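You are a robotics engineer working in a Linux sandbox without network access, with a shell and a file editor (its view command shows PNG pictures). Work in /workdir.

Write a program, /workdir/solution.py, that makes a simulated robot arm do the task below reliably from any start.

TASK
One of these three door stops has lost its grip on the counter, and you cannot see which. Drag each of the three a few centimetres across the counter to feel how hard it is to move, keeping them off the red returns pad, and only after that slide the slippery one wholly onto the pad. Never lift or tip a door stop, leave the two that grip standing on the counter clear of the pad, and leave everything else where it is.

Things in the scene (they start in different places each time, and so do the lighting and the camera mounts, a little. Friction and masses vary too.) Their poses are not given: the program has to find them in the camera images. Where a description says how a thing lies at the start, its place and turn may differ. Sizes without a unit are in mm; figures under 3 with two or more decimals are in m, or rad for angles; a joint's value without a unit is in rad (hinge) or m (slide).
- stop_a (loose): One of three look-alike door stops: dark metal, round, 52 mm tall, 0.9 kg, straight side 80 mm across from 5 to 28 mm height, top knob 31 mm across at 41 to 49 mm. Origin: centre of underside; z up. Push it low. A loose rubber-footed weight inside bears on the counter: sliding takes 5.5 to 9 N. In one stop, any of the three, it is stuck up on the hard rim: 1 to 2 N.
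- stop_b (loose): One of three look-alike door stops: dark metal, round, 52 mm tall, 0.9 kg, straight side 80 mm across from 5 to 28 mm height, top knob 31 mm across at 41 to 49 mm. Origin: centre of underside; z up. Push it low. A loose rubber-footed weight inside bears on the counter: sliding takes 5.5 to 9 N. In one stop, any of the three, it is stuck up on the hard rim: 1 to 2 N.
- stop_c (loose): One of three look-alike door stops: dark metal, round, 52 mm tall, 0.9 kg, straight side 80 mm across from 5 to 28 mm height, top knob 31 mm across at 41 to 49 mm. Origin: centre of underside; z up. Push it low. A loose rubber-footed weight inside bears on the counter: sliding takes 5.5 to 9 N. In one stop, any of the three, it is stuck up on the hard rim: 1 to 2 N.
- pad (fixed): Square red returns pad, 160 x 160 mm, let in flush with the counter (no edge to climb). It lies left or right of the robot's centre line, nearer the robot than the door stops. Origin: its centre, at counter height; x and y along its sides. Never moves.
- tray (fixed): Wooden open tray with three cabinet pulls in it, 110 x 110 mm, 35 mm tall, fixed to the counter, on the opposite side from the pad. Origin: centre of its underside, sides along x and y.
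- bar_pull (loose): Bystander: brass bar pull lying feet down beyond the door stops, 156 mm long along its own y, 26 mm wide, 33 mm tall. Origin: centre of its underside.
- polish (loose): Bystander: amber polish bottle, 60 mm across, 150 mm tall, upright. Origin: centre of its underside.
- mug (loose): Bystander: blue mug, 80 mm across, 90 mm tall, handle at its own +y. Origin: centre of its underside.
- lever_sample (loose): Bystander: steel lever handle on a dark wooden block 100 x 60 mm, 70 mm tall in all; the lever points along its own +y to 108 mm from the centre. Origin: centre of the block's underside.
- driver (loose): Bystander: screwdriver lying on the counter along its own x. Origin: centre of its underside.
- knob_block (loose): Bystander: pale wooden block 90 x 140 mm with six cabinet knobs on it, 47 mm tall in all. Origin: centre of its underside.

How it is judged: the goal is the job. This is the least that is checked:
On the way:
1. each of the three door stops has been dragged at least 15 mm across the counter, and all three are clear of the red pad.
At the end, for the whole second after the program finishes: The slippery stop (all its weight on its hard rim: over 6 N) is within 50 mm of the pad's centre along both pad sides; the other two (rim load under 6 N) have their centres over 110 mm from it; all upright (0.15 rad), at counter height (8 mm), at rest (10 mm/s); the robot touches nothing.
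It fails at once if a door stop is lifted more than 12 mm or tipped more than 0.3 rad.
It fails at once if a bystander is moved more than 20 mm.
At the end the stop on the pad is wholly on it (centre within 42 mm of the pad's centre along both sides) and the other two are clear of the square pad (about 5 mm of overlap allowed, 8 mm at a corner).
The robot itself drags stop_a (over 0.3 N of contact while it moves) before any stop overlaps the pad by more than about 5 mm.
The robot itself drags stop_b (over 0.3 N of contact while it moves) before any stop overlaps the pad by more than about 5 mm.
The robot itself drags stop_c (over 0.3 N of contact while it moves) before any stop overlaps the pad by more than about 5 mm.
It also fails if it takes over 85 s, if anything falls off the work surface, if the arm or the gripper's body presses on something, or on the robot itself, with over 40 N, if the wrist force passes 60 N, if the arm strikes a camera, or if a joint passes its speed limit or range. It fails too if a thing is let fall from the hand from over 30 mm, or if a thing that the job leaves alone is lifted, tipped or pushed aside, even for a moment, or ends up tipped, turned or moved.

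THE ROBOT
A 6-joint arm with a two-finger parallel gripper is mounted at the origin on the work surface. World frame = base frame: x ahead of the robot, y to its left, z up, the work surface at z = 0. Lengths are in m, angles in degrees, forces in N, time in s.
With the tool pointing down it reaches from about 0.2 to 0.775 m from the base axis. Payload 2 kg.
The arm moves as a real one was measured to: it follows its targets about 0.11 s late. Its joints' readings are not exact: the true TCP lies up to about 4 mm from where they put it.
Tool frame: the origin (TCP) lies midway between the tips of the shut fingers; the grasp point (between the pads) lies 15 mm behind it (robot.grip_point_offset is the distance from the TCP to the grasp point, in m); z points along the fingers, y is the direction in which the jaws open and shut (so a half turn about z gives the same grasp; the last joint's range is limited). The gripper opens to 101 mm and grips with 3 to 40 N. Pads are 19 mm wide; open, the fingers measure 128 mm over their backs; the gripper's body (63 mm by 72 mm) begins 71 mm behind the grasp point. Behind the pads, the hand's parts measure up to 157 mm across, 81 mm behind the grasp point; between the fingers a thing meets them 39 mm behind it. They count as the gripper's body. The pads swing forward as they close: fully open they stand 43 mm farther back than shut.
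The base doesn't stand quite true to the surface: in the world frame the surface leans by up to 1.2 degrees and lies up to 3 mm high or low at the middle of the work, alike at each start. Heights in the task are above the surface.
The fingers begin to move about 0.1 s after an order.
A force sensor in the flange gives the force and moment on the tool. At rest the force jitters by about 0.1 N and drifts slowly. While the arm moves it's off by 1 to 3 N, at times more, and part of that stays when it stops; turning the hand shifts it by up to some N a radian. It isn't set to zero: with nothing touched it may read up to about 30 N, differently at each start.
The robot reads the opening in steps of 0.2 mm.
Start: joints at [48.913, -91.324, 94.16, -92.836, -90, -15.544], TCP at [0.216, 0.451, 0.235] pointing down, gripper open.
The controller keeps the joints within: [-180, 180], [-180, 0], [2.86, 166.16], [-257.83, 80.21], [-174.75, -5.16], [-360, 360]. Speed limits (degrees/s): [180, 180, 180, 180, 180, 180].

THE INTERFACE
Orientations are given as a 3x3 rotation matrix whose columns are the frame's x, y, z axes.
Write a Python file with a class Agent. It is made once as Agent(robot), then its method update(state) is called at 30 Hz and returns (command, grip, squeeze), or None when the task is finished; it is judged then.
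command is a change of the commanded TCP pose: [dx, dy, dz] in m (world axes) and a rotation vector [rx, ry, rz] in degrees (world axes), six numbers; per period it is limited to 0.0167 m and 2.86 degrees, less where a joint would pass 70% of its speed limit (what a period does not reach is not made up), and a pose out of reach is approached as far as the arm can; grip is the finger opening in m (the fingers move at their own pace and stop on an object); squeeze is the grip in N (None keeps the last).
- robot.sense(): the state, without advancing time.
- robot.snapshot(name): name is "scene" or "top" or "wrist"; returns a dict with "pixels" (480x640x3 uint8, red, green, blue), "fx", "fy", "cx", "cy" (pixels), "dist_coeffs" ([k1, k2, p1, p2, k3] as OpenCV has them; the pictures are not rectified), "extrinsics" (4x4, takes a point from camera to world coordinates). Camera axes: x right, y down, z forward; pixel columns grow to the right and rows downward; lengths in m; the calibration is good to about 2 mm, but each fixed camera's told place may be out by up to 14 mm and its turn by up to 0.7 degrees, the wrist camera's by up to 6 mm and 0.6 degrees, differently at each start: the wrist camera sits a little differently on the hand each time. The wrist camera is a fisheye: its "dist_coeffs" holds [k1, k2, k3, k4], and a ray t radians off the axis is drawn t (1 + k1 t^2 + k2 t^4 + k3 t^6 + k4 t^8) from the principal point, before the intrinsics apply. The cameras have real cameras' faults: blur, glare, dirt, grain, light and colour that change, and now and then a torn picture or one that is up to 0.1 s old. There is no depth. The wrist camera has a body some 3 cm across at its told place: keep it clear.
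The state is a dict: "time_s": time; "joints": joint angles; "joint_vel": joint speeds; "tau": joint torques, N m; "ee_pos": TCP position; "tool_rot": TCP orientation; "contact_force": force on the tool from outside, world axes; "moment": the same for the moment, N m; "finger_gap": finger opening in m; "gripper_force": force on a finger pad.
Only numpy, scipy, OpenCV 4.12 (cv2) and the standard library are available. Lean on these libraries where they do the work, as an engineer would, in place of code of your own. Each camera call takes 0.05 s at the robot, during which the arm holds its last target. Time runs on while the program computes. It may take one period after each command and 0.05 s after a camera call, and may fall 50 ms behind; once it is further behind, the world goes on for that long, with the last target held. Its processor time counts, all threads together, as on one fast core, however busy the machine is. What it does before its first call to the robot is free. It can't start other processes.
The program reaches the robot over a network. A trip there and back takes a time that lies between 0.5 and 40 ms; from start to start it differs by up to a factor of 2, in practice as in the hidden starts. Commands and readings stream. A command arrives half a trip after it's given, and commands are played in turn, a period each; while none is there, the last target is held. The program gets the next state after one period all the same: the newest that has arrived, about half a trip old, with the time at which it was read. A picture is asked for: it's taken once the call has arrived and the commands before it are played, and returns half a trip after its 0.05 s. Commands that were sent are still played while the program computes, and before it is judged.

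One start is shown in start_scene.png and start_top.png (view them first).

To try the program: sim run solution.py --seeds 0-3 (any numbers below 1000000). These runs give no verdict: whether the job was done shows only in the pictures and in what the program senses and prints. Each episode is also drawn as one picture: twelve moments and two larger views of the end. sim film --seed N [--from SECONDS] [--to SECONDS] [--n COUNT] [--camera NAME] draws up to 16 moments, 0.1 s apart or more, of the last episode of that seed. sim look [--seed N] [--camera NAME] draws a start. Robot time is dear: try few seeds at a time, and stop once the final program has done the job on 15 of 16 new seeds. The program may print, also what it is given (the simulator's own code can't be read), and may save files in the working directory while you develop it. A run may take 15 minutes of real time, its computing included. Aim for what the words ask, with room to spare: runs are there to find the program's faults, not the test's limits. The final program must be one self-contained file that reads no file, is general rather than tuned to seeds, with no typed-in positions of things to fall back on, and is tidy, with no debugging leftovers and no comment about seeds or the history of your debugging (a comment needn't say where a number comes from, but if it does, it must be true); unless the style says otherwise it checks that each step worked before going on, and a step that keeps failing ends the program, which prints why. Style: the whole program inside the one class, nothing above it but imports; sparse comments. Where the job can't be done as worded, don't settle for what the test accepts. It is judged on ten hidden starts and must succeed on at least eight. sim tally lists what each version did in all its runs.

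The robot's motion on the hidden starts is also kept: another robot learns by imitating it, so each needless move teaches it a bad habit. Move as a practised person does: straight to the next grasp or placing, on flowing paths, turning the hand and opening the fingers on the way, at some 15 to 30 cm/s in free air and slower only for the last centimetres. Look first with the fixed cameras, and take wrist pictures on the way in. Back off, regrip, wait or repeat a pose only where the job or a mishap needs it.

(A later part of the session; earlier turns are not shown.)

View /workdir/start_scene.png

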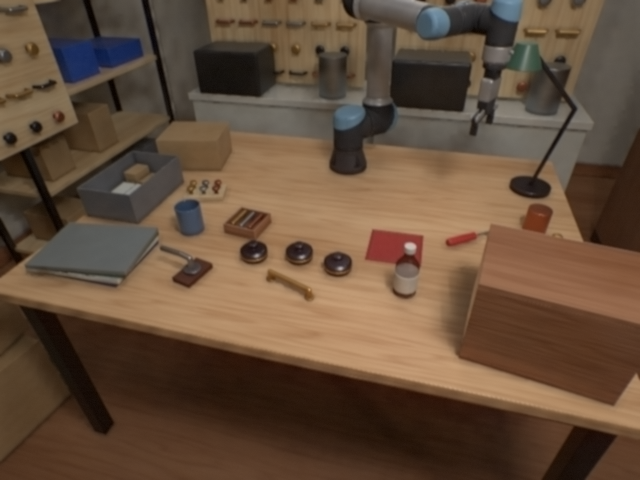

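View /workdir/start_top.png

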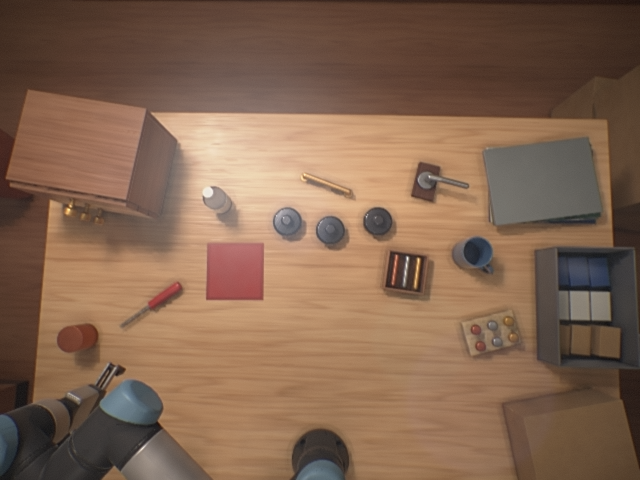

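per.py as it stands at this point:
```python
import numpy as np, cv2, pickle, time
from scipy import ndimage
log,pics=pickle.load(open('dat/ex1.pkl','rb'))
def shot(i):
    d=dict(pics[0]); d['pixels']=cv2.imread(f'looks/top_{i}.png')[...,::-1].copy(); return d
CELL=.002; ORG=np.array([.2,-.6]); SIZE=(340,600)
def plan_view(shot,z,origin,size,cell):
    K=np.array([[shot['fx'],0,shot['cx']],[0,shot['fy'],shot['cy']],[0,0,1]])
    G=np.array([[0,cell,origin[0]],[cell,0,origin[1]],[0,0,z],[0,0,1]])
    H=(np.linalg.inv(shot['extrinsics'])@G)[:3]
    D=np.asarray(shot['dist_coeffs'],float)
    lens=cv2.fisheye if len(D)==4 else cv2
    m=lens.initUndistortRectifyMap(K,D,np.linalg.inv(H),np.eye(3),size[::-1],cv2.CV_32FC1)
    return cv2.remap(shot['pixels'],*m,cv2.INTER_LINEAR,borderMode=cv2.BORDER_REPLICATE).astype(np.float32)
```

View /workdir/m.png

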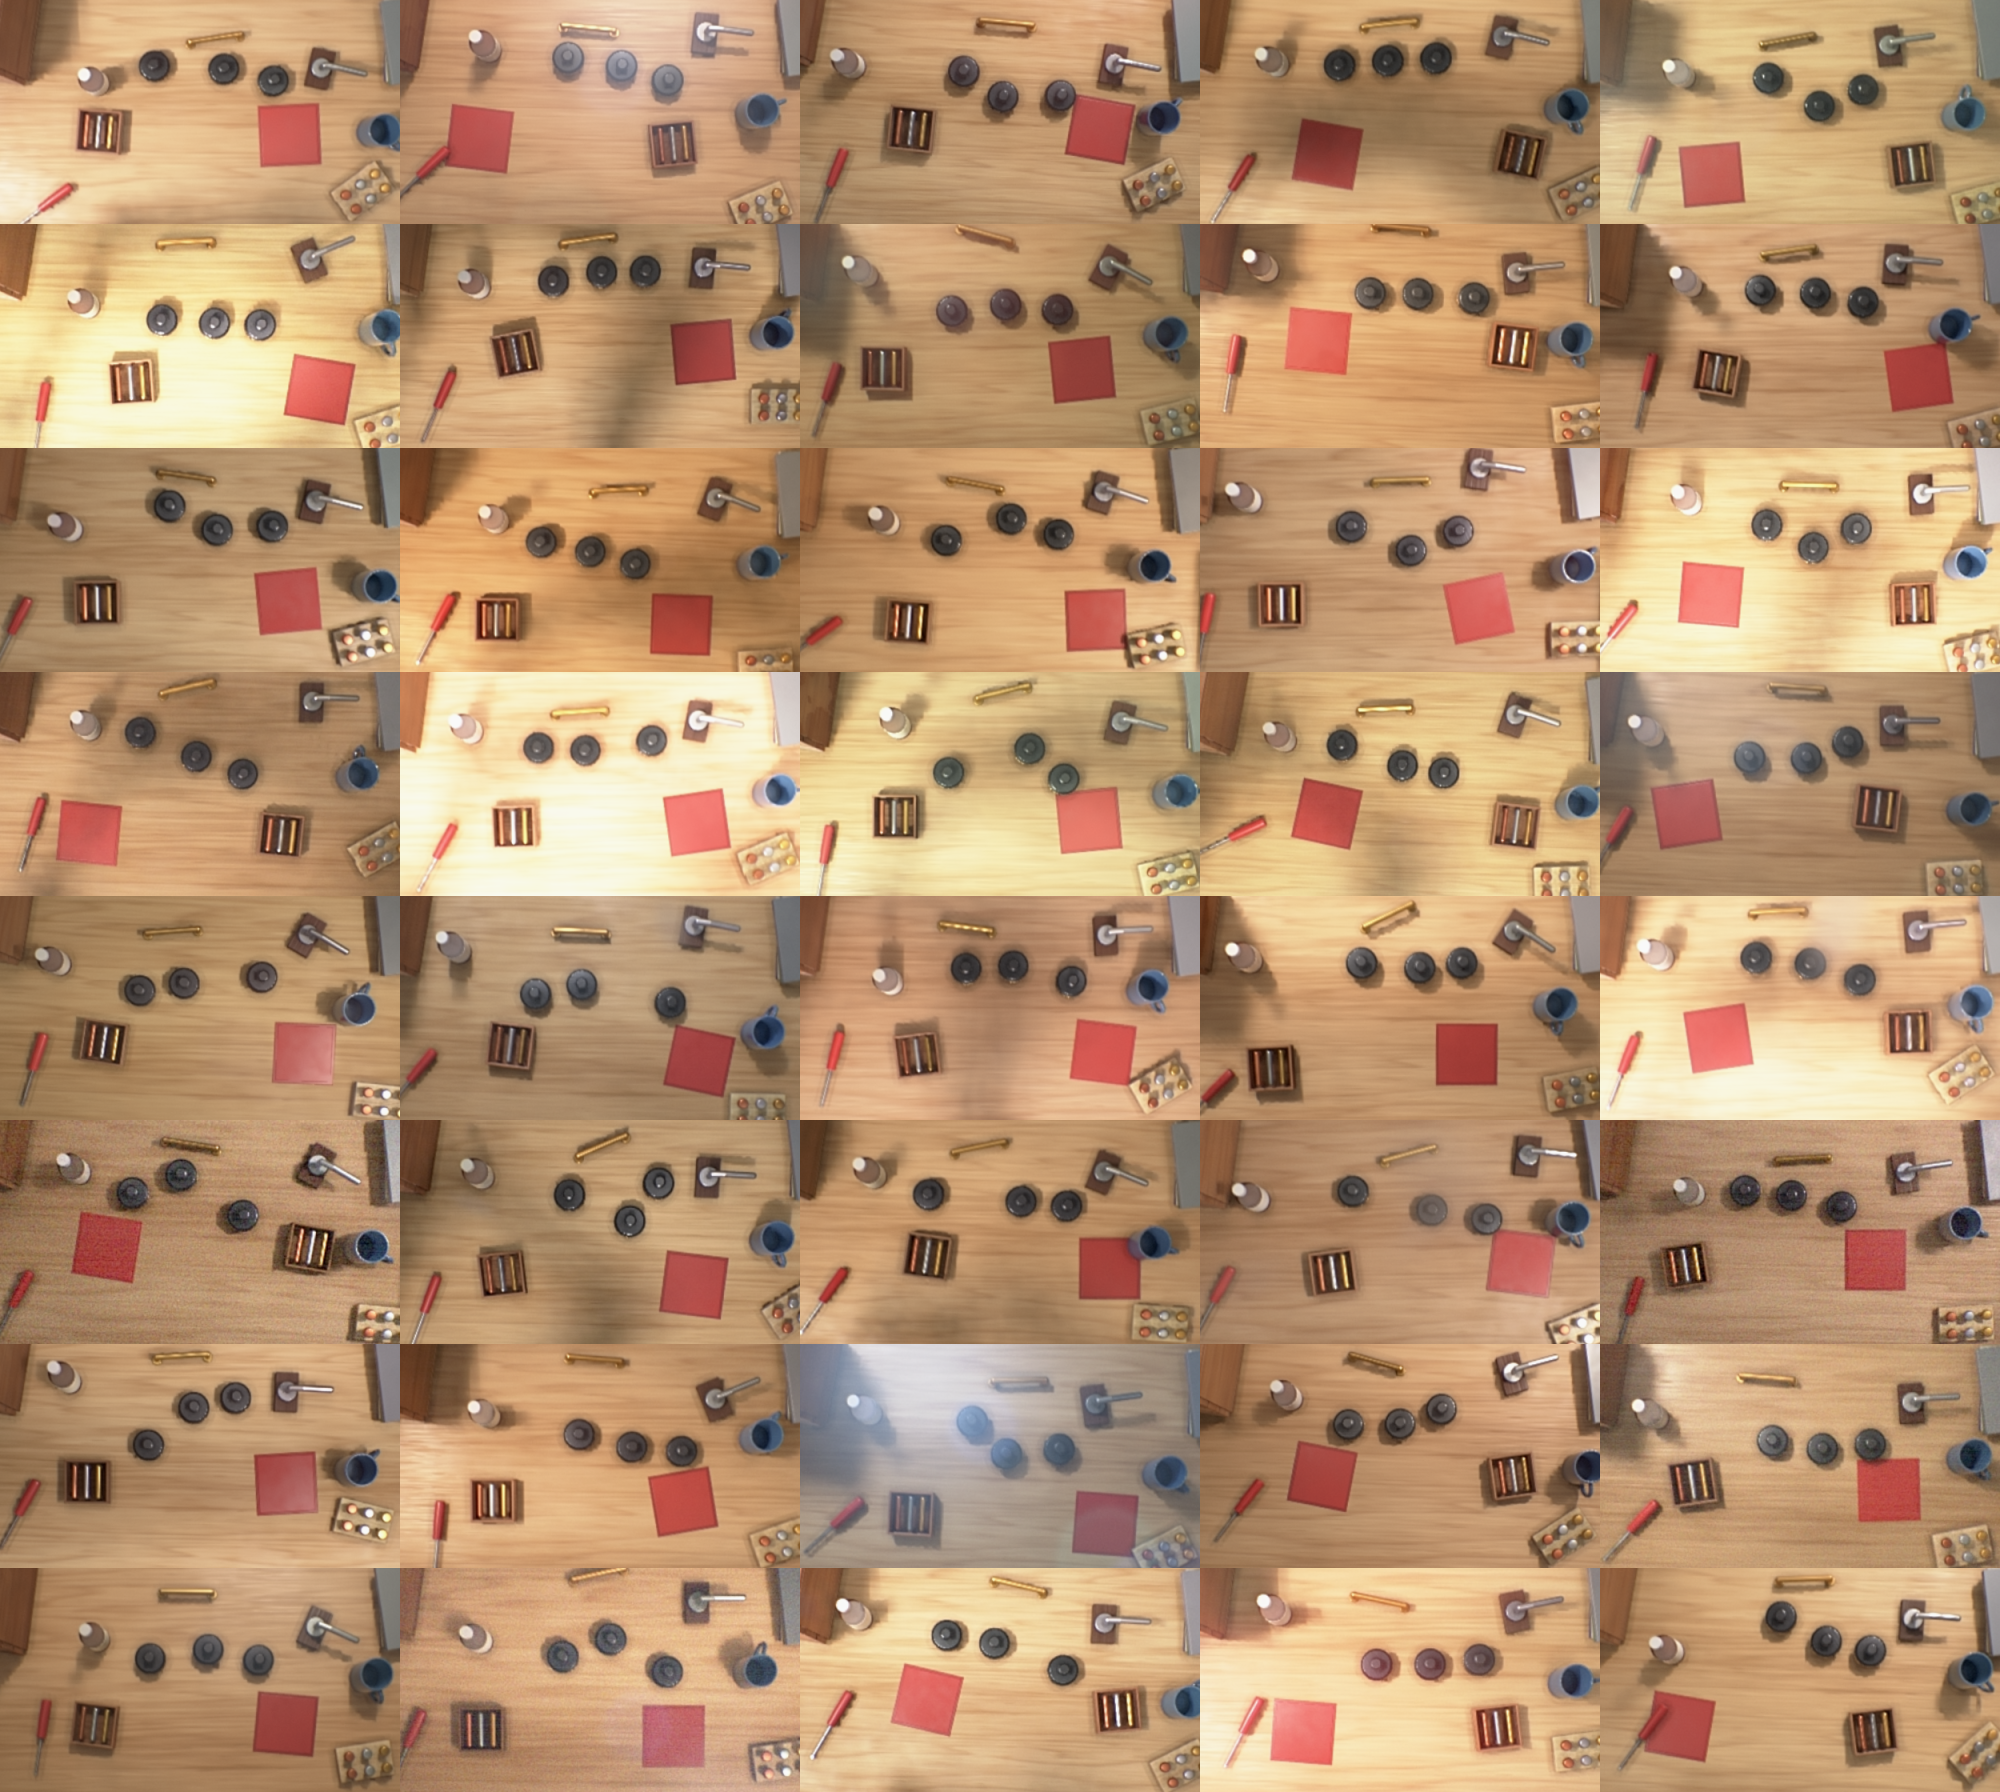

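```bash
cd /workdir; cat >> per.py <<'E'
def discs(view,cell):
    L=cv2.GaussianBlur(np.log(view[...,0]+12),(0,0),.002/cell)
    gx,gy=np.gradient(L,cell); r=.04/cell
    score=np.zeros_like(L)
    for a in np.linspace(0,2*np.pi,24,endpoint=False):
        c,s=np.float32(np.cos(a)),np.float32(np.sin(a))
        rad=gx*c+gy*s; tan=gy*c-gx*s
        g=np.maximum(rad-1.5*np.abs(tan),0); g=g/(g+12)
        score+=cv2.warpAffine(g,np.float32([[1,0,-r*s],[0,1,-r*c]]),g.shape[::-1])
    return score/24
E
python3 -c "
from per import *
for i in range(80):
    t=time.time();v=plan_view(shot(i),.028,ORG,SIZE,CELL); sc=discs(v,CELL); o=[]
    for k in range(5):
        a,b=np.unravel_index(sc.argmax(),sc.shape); s=sc[a,b]; cv2.circle(sc,(int(b),int(a)),36,0,-1)
        yy,xx=np.ogrid[:SIZE[0],:SIZE[1]]; d=np.hypot(yy-a,xx-b)
        m=np.median(v[d<18],0); w=np.median(v[(d>24)&(d<34)],0)
        o.append('%.2f(%.2f,%5.2f) b%5.2f'%(s,*(ORG+CELL*np.array([a,b])),(m[2]-m[0])/(m[2]+m[0])))
    print(i,' | '.join(o))
"
```

```text
0 0.86(0.60,-0.10) b-0.05 | 0.73(0.60,-0.40) b 0.23 | 0.72(0.59, 0.03) b-0.09 | 0.69(0.56, 0.13) b-0.10 | 0.49(0.71,-0.25) b-0.09
1 0.85(0.67,-0.05) b 0.02 | 0.84(0.67,-0.18) b 0.04 | 0.83(0.68, 0.09) b 0.03 | 0.77(0.53,-0.46) b 0.28 | 0.41(0.54,-0.24) b-0.28
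2 0.87(0.64, 0.00) b-0.04 | 0.87(0.65,-0.12) b-0.05 | 0.86(0.61, 0.11) b-0.06 | 0.67(0.54,-0.43) b 0.30 | 0.52(0.70,-0.23) b-0.18
3 0.84(0.61,-0.12) b-0.33 | 0.83(0.60, 0.01) b-0.31 | 0.80(0.68, 0.11) b-0.30 | 0.74(0.57,-0.45) b 0.08 | 0.44(0.51,-0.23) b-0.44
4 0.86(0.66,-0.05) b-0.13 | 0.83(0.71, 0.07) b-0.09 | 0.82(0.65,-0.17) b-0.14 | 0.74(0.51,-0.42) b 0.08 | 0.36(0.72,-0.27) b-0.14
5 0.89(0.67, 0.05) b-0.01 | 0.88(0.69,-0.06) b 0.01 | 0.87(0.68, 0.19) b-0.02 | 0.70(0.58,-0.47) b 0.37 | 0.46(0.73,-0.23) b-0.04
6 0.88(0.61, 0.12) b-0.08 | 0.88(0.64,-0.02) b-0.07 | 0.86(0.64,-0.16) b-0.04 | 0.79(0.48,-0.40) b 0.25 | 0.39(0.44,-0.21) b-0.34
7 0.88(0.65,-0.18) b-0.07 | 0.87(0.63,-0.06) b-0.08 | 0.87(0.59, 0.07) b-0.08 | 0.82(0.54,-0.47) b 0.28 | 0.46(0.54, 0.29) b-0.42
8 0.87(0.69, 0.01) b-0.13 | 0.87(0.66,-0.09) b-0.16 | 0.86(0.59, 0.10) b-0.17 | 0.78(0.55,-0.48) b 0.13 | 0.42(0.45,-0.22) b-0.40
9 0.86(0.67, 0.13) b-0.03 | 0.85(0.67, 0.02) b-0.05 | 0.83(0.56,-0.08) b-0.02 | 0.65(0.56,-0.47) b 0.23 | 0.41(0.68,-0.24) b-0.13
10 0.86(0.66,-0.09) b-0.02 | 0.85(0.69, 0.14) b-0.02 | 0.83(0.67, 0.01) b-0.02 | 0.68(0.55,-0.43) b 0.26 | 0.45(0.45,-0.26) b-0.36
11 0.80(0.56, 0.14) b-0.01 | 0.78(0.55, 0.03) b-0.01 | 0.77(0.58,-0.10) b-0.01 | 0.75(0.55,-0.43) b 0.12 | 0.32(0.39, 0.18) b-0.18
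12 0.86(0.70,-0.15) b-0.03 | 0.82(0.67,-0.04) b-0.02 | 0.80(0.61, 0.17) b-0.03 | 0.58(0.52,-0.45) b 0.28 | 0.46(0.50,-0.36) b-0.28
13 0.85(0.58,-0.05) b-0.01 | 0.84(0.67,-0.13) b-0.03 | 0.82(0.63, 0.06) b 0.01 | 0.73(0.58,-0.40) b 0.23 | 0.46(0.78,-0.23) b-0.11
14 0.87(0.69, 0.13) b-0.03 | 0.85(0.66,-0.01) b-0.00 | 0.83(0.58,-0.16) b-0.01 | 0.80(0.54,-0.43) b 0.23 | 0.39(0.42,-0.26) b-0.25
15 0.86(0.64, 0.16) b-0.03 | 0.86(0.63,-0.08) b-0.02 | 0.82(0.64, 0.03) b-0.02 | 0.59(0.56,-0.43) b 0.24 | 0.44(0.71,-0.28) b-0.09
16 0.85(0.66, 0.07) b-0.05 | 0.85(0.64,-0.06) b-0.06 | 0.84(0.61,-0.19) b-0.05 | 0.66(0.59,-0.44) b 0.20 | 0.41(0.60,-0.37) b-0.28
17 0.88(0.64,-0.06) b-0.02 | 0.87(0.65,-0.19) b-0.02 | 0.87(0.66, 0.11) b-0.03 | 0.73(0.57,-0.44) b 0.31 | 0.48(0.74,-0.29) b-0.12
18 0.82(0.60, 0.12) b-0.03 | 0.80(0.63,-0.13) b-0.02 | 0.79(0.64, 0.00) b-0.03 | 0.77(0.51,-0.43) b 0.27 | 0.33(0.71,-0.25) b-0.09
19 0.86(0.65,-0.03) b-0.05 | 0.86(0.67, 0.10) b-0.06 | 0.84(0.64,-0.14) b-0.06 | 0.55(0.53,-0.39) b 0.17 | 0.41(0.75,-0.23) b-0.21
20 0.86(0.64,-0.17) b 0.05 | 0.85(0.65,-0.02) b 0.05 | 0.83(0.62, 0.11) b 0.04 | 0.77(0.57,-0.41) b 0.40 | 0.46(0.48, 0.24) b-0.25
21 0.87(0.65, 0.00) b-0.05 | 0.86(0.58,-0.12) b-0.05 | 0.84(0.60, 0.13) b-0.05 | 0.69(0.59,-0.40) b 0.28 | 0.49(0.73,-0.23) b-0.18
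22 0.86(0.62,-0.05) b-0.01 | 0.85(0.60, 0.07) b-0.01 | 0.84(0.54,-0.17) b-0.01 | 0.82(0.61,-0.44) b 0.33 | 0.42(0.46, 0.28) b-0.36
23 0.83(0.61,-0.03) b-0.12 | 0.82(0.67, 0.07) b-0.13 | 0.81(0.58,-0.16) b-0.14 | 0.76(0.55,-0.45) b 0.11 | 0.42(0.57, 0.19) b-0.42
24 0.89(0.63,-0.14) b-0.10 | 0.88(0.67, 0.10) b-0.07 | 0.88(0.59,-0.03) b-0.10 | 0.78(0.52,-0.45) b 0.25 | 0.50(0.75,-0.31) b-0.17
25 0.87(0.58, 0.04) b-0.07 | 0.86(0.57, 0.15) b-0.06 | 0.86(0.61,-0.08) b-0.08 | 0.80(0.60,-0.44) b 0.21 | 0.42(0.52,-0.19) b-0.32
26 0.87(0.62,-0.18) b 0.07 | 0.87(0.67,-0.05) b 0.07 | 0.83(0.68, 0.06) b 0.07 | 0.68(0.54,-0.44) b 0.37 | 0.39(0.71,-0.29) b 0.01
27 0.86(0.62, 0.11) b-0.05 | 0.86(0.61, 0.00) b-0.05 | 0.85(0.59,-0.12) b-0.07 | 0.80(0.58,-0.41) b 0.28 | 0.38(0.50,-0.39) b-0.34
28 0.84(0.64, 0.16) b-0.03 | 0.84(0.62, 0.02) b-0.02 | 0.83(0.66,-0.09) b 0.00 | 0.81(0.50,-0.47) b 0.23 | 0.42(0.70,-0.29) b-0.14
29 0.85(0.64,-0.08) b-0.19 | 0.83(0.66, 0.06) b-0.19 | 0.81(0.56,-0.44) b 0.16 | 0.80(0.61,-0.19) b-0.18 | 0.47(0.74,-0.26) b-0.23
30 0.88(0.68,-0.00) b-0.03 | 0.86(0.59,-0.11) b-0.02 | 0.85(0.58, 0.13) b-0.03 | 0.76(0.56,-0.46) b 0.29 | 0.48(0.54,-0.37) b-0.23
31 0.85(0.60,-0.09) b-0.01 | 0.84(0.58, 0.02) b-0.01 | 0.84(0.67, 0.11) b-0.01 | 0.73(0.49,-0.42) b 0.26 | 0.45(0.75,-0.25) b-0.10
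32 0.85(0.68,-0.08) b-0.04 | 0.84(0.69, 0.06) b-0.05 | 0.81(0.68, 0.17) b-0.06 | 0.72(0.58,-0.43) b 0.23 | 0.42(0.74,-0.25) b-0.12
33 0.88(0.58,-0.02) b-0.05 | 0.88(0.60, 0.11) b-0.05 | 0.87(0.64,-0.19) b-0.04 | 0.78(0.54,-0.46) b 0.24 | 0.39(0.45,-0.25) b-0.39
34 0.87(0.68, 0.05) b-0.16 | 0.86(0.70,-0.07) b-0.16 | 0.86(0.64, 0.17) b-0.16 | 0.70(0.56,-0.44) b 0.22 | 0.43(0.51,-0.37) b-0.40
35 0.83(0.64,-0.18) b 0.00 | 0.81(0.53,-0.47) b 0.32 | 0.81(0.63,-0.08) b-0.01 | 0.81(0.66, 0.05) b-0.01 | 0.36(0.76,-0.29) b-0.07
36 0.83(0.65, 0.17) b-0.02 | 0.80(0.59,-0.13) b-0.01 | 0.79(0.68, 0.06) b 0.00 | 0.71(0.56,-0.44) b 0.26 | 0.37(0.49,-0.41) b-0.27
37 0.83(0.59,-0.07) b-0.25 | 0.82(0.60,-0.21) b-0.20 | 0.81(0.66, 0.04) b-0.28 | 0.66(0.60,-0.44) b 0.19 | 0.45(0.73,-0.27) b-0.16
38 0.85(0.63, 0.09) b-0.11 | 0.85(0.62,-0.06) b-0.13 | 0.83(0.59,-0.17) b-0.11 | 0.66(0.61,-0.43) b 0.19 | 0.42(0.47,-0.29) b-0.43
39 0.82(0.64,-0.11) b 0.00 | 0.71(0.66, 0.13) b-0.03 | 0.66(0.65, 0.02) b-0.04 | 0.66(0.55,-0.43) b 0.34 | 0.45(0.68,-0.28) b-0.03
40 0.88(0.67,-0.06) b-0.05 | 0.86(0.67, 0.11) b-0.07 | 0.86(0.64,-0.18) b-0.03 | 0.74(0.52,-0.46) b 0.24 | 0.48(0.68,-0.31) b-0.13
41 0.78(0.56,-0.41) b 0.16 | 0.78(0.64,-0.17) b 0.02 | 0.77(0.69, 0.08) b 0.00 | 0.75(0.67,-0.05) b 0.04 | 0.35(0.76,-0.27) b-0.05
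42 0.85(0.66, 0.09) b-0.07 | 0.84(0.60,-0.01) b-0.05 | 0.83(0.60,-0.15) b-0.06 | 0.79(0.55,-0.41) b 0.25 | 0.43(0.53, 0.21) b-0.30
43 0.88(0.68, 0.15) b-0.04 | 0.88(0.69,-0.09) b-0.04 | 0.88(0.69, 0.03) b-0.03 | 0.82(0.57,-0.43) b 0.24 | 0.40(0.47,-0.30) b-0.35
44 0.87(0.57,-0.05) b-0.03 | 0.87(0.64, 0.08) b-0.02 | 0.86(0.61,-0.16) b-0.03 | 0.76(0.55,-0.43) b 0.23 | 0.52(0.74,-0.23) b-0.13
45 0.86(0.59,-0.04) b-0.03 | 0.85(0.59,-0.15) b-0.03 | 0.85(0.60, 0.09) b-0.04 | 0.80(0.58,-0.47) b 0.24 | 0.40(0.76,-0.27) b-0.11
46 0.85(0.70, 0.12) b-0.06 | 0.83(0.72,-0.11) b-0.04 | 0.82(0.72,-0.00) b-0.04 | 0.76(0.56,-0.45) b 0.23 | 0.38(0.74,-0.27) b-0.08
47 0.82(0.63,-0.14) b-0.17 | 0.82(0.57,-0.43) b 0.16 | 0.81(0.64,-0.02) b-0.14 | 0.78(0.62, 0.12) b-0.12 | 0.44(0.74,-0.28) b-0.19
48 0.86(0.66,-0.05) b-0.12 | 0.84(0.67, 0.07) b-0.11 | 0.81(0.65,-0.19) b-0.12 | 0.79(0.55,-0.44) b 0.16 | 0.50(0.73,-0.29) b-0.21
49 0.88(0.64,-0.16) b-0.04 | 0.88(0.67,-0.04) b-0.03 | 0.86(0.67, 0.10) b-0.02 | 0.78(0.59,-0.39) b 0.27 | 0.52(0.75,-0.25) b-0.14
50 0.86(0.63,-0.04) b-0.01 | 0.86(0.69, 0.07) b-0.02 | 0.86(0.64,-0.18) b-0.02 | 0.82(0.49,-0.45) b 0.33 | 0.44(0.72,-0.29) b-0.22
51 0.85(0.60, 0.15) b-0.14 | 0.84(0.58, 0.02) b-0.13 | 0.83(0.55,-0.09) b-0.12 | 0.70(0.55,-0.41) b 0.14 | 0.41(0.44, 0.27) b-0.39
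52 0.87(0.66,-0.03) b-0.08 | 0.87(0.61, 0.13) b-0.09 | 0.87(0.62,-0.15) b-0.08 | 0.76(0.55,-0.39) b 0.26 | 0.43(0.39, 0.22) b-0.45
53 0.87(0.64, 0.12) b-0.03 | 0.85(0.58,-0.03) b-0.04 | 0.80(0.63,-0.15) b-0.06 | 0.52(0.52,-0.37) b-0.30 | 0.50(0.54,-0.45) b 0.15
54 0.85(0.65, 0.08) b-0.05 | 0.82(0.64,-0.14) b-0.04 | 0.81(0.59,-0.03) b-0.04 | 0.67(0.55,-0.43) b 0.27 | 0.35(0.73,-0.31) b-0.10
55 0.86(0.58,-0.11) b-0.05 | 0.81(0.63, 0.01) b-0.05 | 0.79(0.69, 0.15) b-0.05 | 0.70(0.58,-0.41) b 0.22 | 0.39(0.77,-0.28) b-0.14
56 0.86(0.65, 0.15) b-0.06 | 0.85(0.64, 0.04) b-0.07 | 0.83(0.67,-0.13) b-0.05 | 0.77(0.54,-0.45) b 0.20 | 0.34(0.48, 0.23) b-0.34
57 0.85(0.59, 0.13) b-0.02 | 0.83(0.65,-0.08) b-0.02 | 0.79(0.57,-0.16) b-0.02 | 0.72(0.54,-0.46) b 0.25 | 0.44(0.46, 0.28) b-0.27
58 0.89(0.59,-0.11) b-0.03 | 0.88(0.60,-0.01) b-0.03 | 0.88(0.66, 0.14) b-0.03 | 0.80(0.51,-0.46) b 0.24 | 0.39(0.74,-0.30) b-0.11
59 0.83(0.66,-0.12) b 0.00 | 0.82(0.62,-0.02) b 0.05 | 0.76(0.63, 0.12) b 0.05 | 0.71(0.50,-0.44) b 0.18 | 0.48(0.72,-0.24) b-0.15
60 0.87(0.64,-0.16) b-0.08 | 0.87(0.60, 0.15) b-0.05 | 0.86(0.62, 0.04) b-0.06 | 0.64(0.55,-0.40) b 0.16 | 0.44(0.75,-0.27) b-0.19
61 0.86(0.57,-0.18) b 0.03 | 0.83(0.62, 0.04) b 0.05 | 0.82(0.59, 0.16) b 0.03 | 0.72(0.50,-0.42) b 0.37 | 0.42(0.74,-0.24) b-0.12
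62 0.82(0.66, 0.08) b-0.04 | 0.80(0.66,-0.03) b-0.04 | 0.79(0.63,-0.18) b-0.03 | 0.66(0.62,-0.39) b 0.28 | 0.37(0.43, 0.19) b-0.34
63 0.87(0.67,-0.15) b-0.03 | 0.87(0.67, 0.09) b-0.02 | 0.86(0.66,-0.05) b-0.03 | 0.80(0.57,-0.41) b 0.25 | 0.52(0.76,-0.30) b-0.19
64 0.85(0.68, 0.11) b-0.03 | 0.84(0.63,-0.15) b-0.03 | 0.78(0.67,-0.03) b-0.05 | 0.77(0.57,-0.44) b 0.21 | 0.46(0.76,-0.30) b-0.08
65 0.83(0.70, 0.05) b 0.00 | 0.81(0.60,-0.11) b 0.00 | 0.77(0.52,-0.43) b 0.32 | 0.75(0.66, 0.17) b 0.00 | 0.48(0.70,-0.28) b-0.25
66 0.90(0.68,-0.15) b 0.00 | 0.90(0.59,-0.08) b 0.00 | 0.89(0.65, 0.08) b-0.01 | 0.84(0.54,-0.45) b 0.31 | 0.37(0.70,-0.28) b-0.06
67 0.88(0.62,-0.17) b-0.03 | 0.88(0.63,-0.05) b-0.03 | 0.88(0.65, 0.18) b-0.02 | 0.79(0.53,-0.39) b 0.27 | 0.44(0.48, 0.20) b-0.35
68 0.85(0.66, 0.12) b-0.04 | 0.82(0.59,-0.44) b 0.26 | 0.80(0.59,-0.22) b-0.06 | 0.72(0.61,-0.08) b-0.09 | 0.43(0.44, 0.18) b-0.36
69 0.85(0.65, 0.02) b-0.02 | 0.84(0.66, 0.14) b-0.03 | 0.82(0.62,-0.11) b-0.03 | 0.68(0.58,-0.42) b 0.21 | 0.45(0.72,-0.26) b-0.18
70 0.89(0.70,-0.09) b-0.04 | 0.88(0.68, 0.01) b-0.04 | 0.88(0.59, 0.13) b-0.05 | 0.66(0.52,-0.41) b 0.22 | 0.47(0.48, 0.29) b-0.46
71 0.86(0.57,-0.20) b-0.06 | 0.86(0.58,-0.08) b-0.09 | 0.85(0.61, 0.05) b-0.08 | 0.77(0.61,-0.42) b 0.28 | 0.45(0.71,-0.29) b-0.13
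72 0.76(0.57,-0.15) b 0.15 | 0.75(0.52,-0.43) b 0.26 | 0.69(0.56,-0.02) b 0.18 | 0.57(0.65, 0.07) b 0.18 | 0.40(0.70,-0.24) b 0.04
73 0.85(0.68,-0.10) b-0.07 | 0.84(0.64, 0.13) b-0.07 | 0.82(0.53,-0.48) b 0.26 | 0.80(0.64,-0.00) b-0.07 | 0.44(0.52,-0.30) b-0.32
74 0.86(0.58,-0.06) b-0.03 | 0.85(0.59,-0.18) b-0.03 | 0.78(0.60, 0.07) b-0.01 | 0.77(0.56,-0.44) b 0.28 | 0.45(0.67,-0.28) b-0.25
75 0.87(0.61, 0.12) b-0.03 | 0.85(0.61,-0.15) b-0.01 | 0.82(0.64,-0.02) b 0.01 | 0.74(0.57,-0.45) b 0.24 | 0.43(0.67,-0.28) b-0.14
76 0.85(0.58,-0.17) b 0.03 | 0.85(0.66,-0.03) b 0.02 | 0.84(0.62, 0.09) b 0.03 | 0.83(0.58,-0.41) b 0.20 | 0.43(0.42, 0.28) b-0.13
77 0.89(0.65, 0.01) b-0.02 | 0.88(0.67, 0.13) b-0.01 | 0.88(0.58,-0.16) b-0.01 | 0.72(0.50,-0.48) b 0.28 | 0.41(0.71,-0.27) b-0.12
78 0.84(0.60,-0.08) b-0.17 | 0.82(0.61,-0.20) b-0.12 | 0.81(0.60, 0.06) b-0.18 | 0.81(0.56,-0.44) b 0.22 | 0.47(0.74,-0.29) b-0.17
79 0.87(0.72, 0.05) b-0.04 | 0.86(0.63,-0.18) b-0.03 | 0.85(0.66,-0.07) b-0.03 | 0.78(0.59,-0.44) b 0.31 | 0.41(0.44,-0.14) b-0.36
```

```bash
cd /workdir; cat >> per.py <<'E'
XY=ORG+CELL*np.stack(np.mgrid[:SIZE[0],:SIZE[1]],-1)
def stops(v):
    sc=discs(v,CELL); sc[np.abs(XY[...,1])>.32]=0; out=[]
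    for k in range(3):
        p=XY[np.unravel_index(sc.argmax(),sc.shape)]; out.append(p); sc[np.linalg.norm(XY-p,axis=-1)<.07]=0
    return np.array(out)
def sqd(p,c,a,half):
    R=np.array([[np.cos(a),-np.sin(a)],[np.sin(a),np.cos(a)]])
    q=np.abs((p-c)@R)-half
    return np.linalg.norm(np.maximum(q,0),axis=-1)+np.minimum(q.max(-1),0)
def background(L):
    sm=cv2.resize(L,None,fx=.25,fy=.25,interpolation=cv2.INTER_AREA)
    return sm
def pad(v,half):
    r,g,b=np.moveaxis(np.log(cv2.GaussianBlur(v,(0,0),1)+12),-1,0)
    red=r-1.6*g+.6*b
    red-=np.median(red)
    level=np.percentile(cv2.blur(red,(40,40)),99.8)
    red=np.clip(red/level*2-.5,0,1)
    small=cv2.resize(red,None,fx=.5,fy=.5,interpolation=cv2.INTER_AREA)
    k=np.stack(np.mgrid[-33:34,-33:34],-1)*2*CELL
    best=(-1e9,)
    for a in np.radians(np.arange(-45,45,3)):
        d=sqd(k,0,a,half)
        w=np.clip(-d/.004,-1,1)*np.where(d>-.016,1,.3)*(d<.014)
        s=cv2.filter2D(small,-1,np.float32(w/w[w>0].sum()))
        if s.max()>best[0]: best=(s.max(),ORG+CELL*(.5+2*np.array(np.unravel_index(s.argmax(),s.shape))),a)
    return best,red
def feats(v):
    L=np.log(v+20)
    S=cv2.GaussianBlur(L,(0,0),1.3)
    r,g,b=np.moveaxis(S,-1,0)
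    F=np.dstack([(r+g+b)/3,2.5*(r-g),2*(g-b)])
    u=np.clip((F-np.median(F[::4,::4],axis=(0,1)))*100+128,0,255).astype(np.uint8)
    near=cv2.medianBlur(u,31); 
    far=cv2.resize(cv2.medianBlur(cv2.resize(u,None,fx=.25,fy=.25,interpolation=cv2.INTER_AREA),31),u.shape[1::-1])
    gx,gy=np.gradient(F,axis=(0,1))
    e=np.sqrt((gx**2+gy**2).sum(-1))
    d=(u.astype(np.float32)-far)/100
    return e,d
E
python3 -c "
from per import *
rows=[]
for i in [0,9,11,13,22,39,41,47,65,72,79,76]:
    v=plan_view(shot(i),.028,ORG,SIZE,CELL); t=time.time(); (s,c,a),red=pad(v,.078); t1=time.time();e,d=feats(v); print(i,s,c,a,np.median(e),np.percentile(e,25),t1-t,time.time()-t1)
    im=v[...,::-1].astype(np.uint8).copy(); im[np.abs(sqd(XY,c,a,.078))<.001]=(0,255,0)
    g=lambda x:np.dstack([np.clip(x*255,0,255).astype(np.uint8)]*3)
    rows.append(np.hstack([x[::-1,::-1][20:300,50:550] for x in (im,g(red),g(e/.1),np.clip(d*200+128,0,255).astype(np.uint8))]))
cv2.imwrite('m.png',np.vstack(rows[:6]));cv2.imwrite('m2.png',np.vstack(rows[6:]))
"
```

View /workdir/m.png

View /workdir/m2.png

```text
0 0.9008391 [0.453 0.313] 0.05235987755982989 0.01221788 0.0064493483 0.08344459533691406 0.026102304458618164
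9 0.91847557 [ 0.481 -0.231] 0.15707963267948966 0.022859134 0.013569688 0.07556486129760742 0.02278614044189453
11 0.7356909 [ 0.409 -0.319] -0.15707963267948966 0.009134101 0.0044544837 0.0835886001586914 0.02093338966369629
13 0.9086284 [ 0.493 -0.215] 0.15707963267948966 0.018754084 0.013003567 0.07536125183105469 0.021420001983642578
22 0.7561337 [ 0.445 -0.227] 0.10471975511965978 0.012482053 0.0065710396 0.07890176773071289 0.02164006233215332
39 0.87126213 [ 0.453 -0.231] -0.15707963267948966 0.011508061 0.006220106 0.08305883407592773 0.023395061492919922
41 0.9285187 [0.493 0.301] -0.10471975511965978 0.010413916 0.005697194 0.0773305892944336 0.02181696891784668
47 0.94978 [ 0.473 -0.207] 0.10471975511965978 0.011452093 0.006176506 0.07597589492797852 0.02299022674560547
65 0.97070074 [0.521 0.233] -0.15707963267948966 0.029697323 0.020600548 0.07855749130249023 0.026728153228759766
72 0.94091433 [ 0.389 -0.263] -0.10471975511965978 0.009083027 0.0055667255 0.08570027351379395 0.02578139305114746
79 0.91171986 [0.445 0.301] -0.20943951023931956 0.011982249 0.0062891785 0.09023642539978027 0.028024911880493164
76 0.9366539 [ 0.417 -0.183] 0.0 0.021132726 0.014973579 0.08735346794128418 0.02573370933532715
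```

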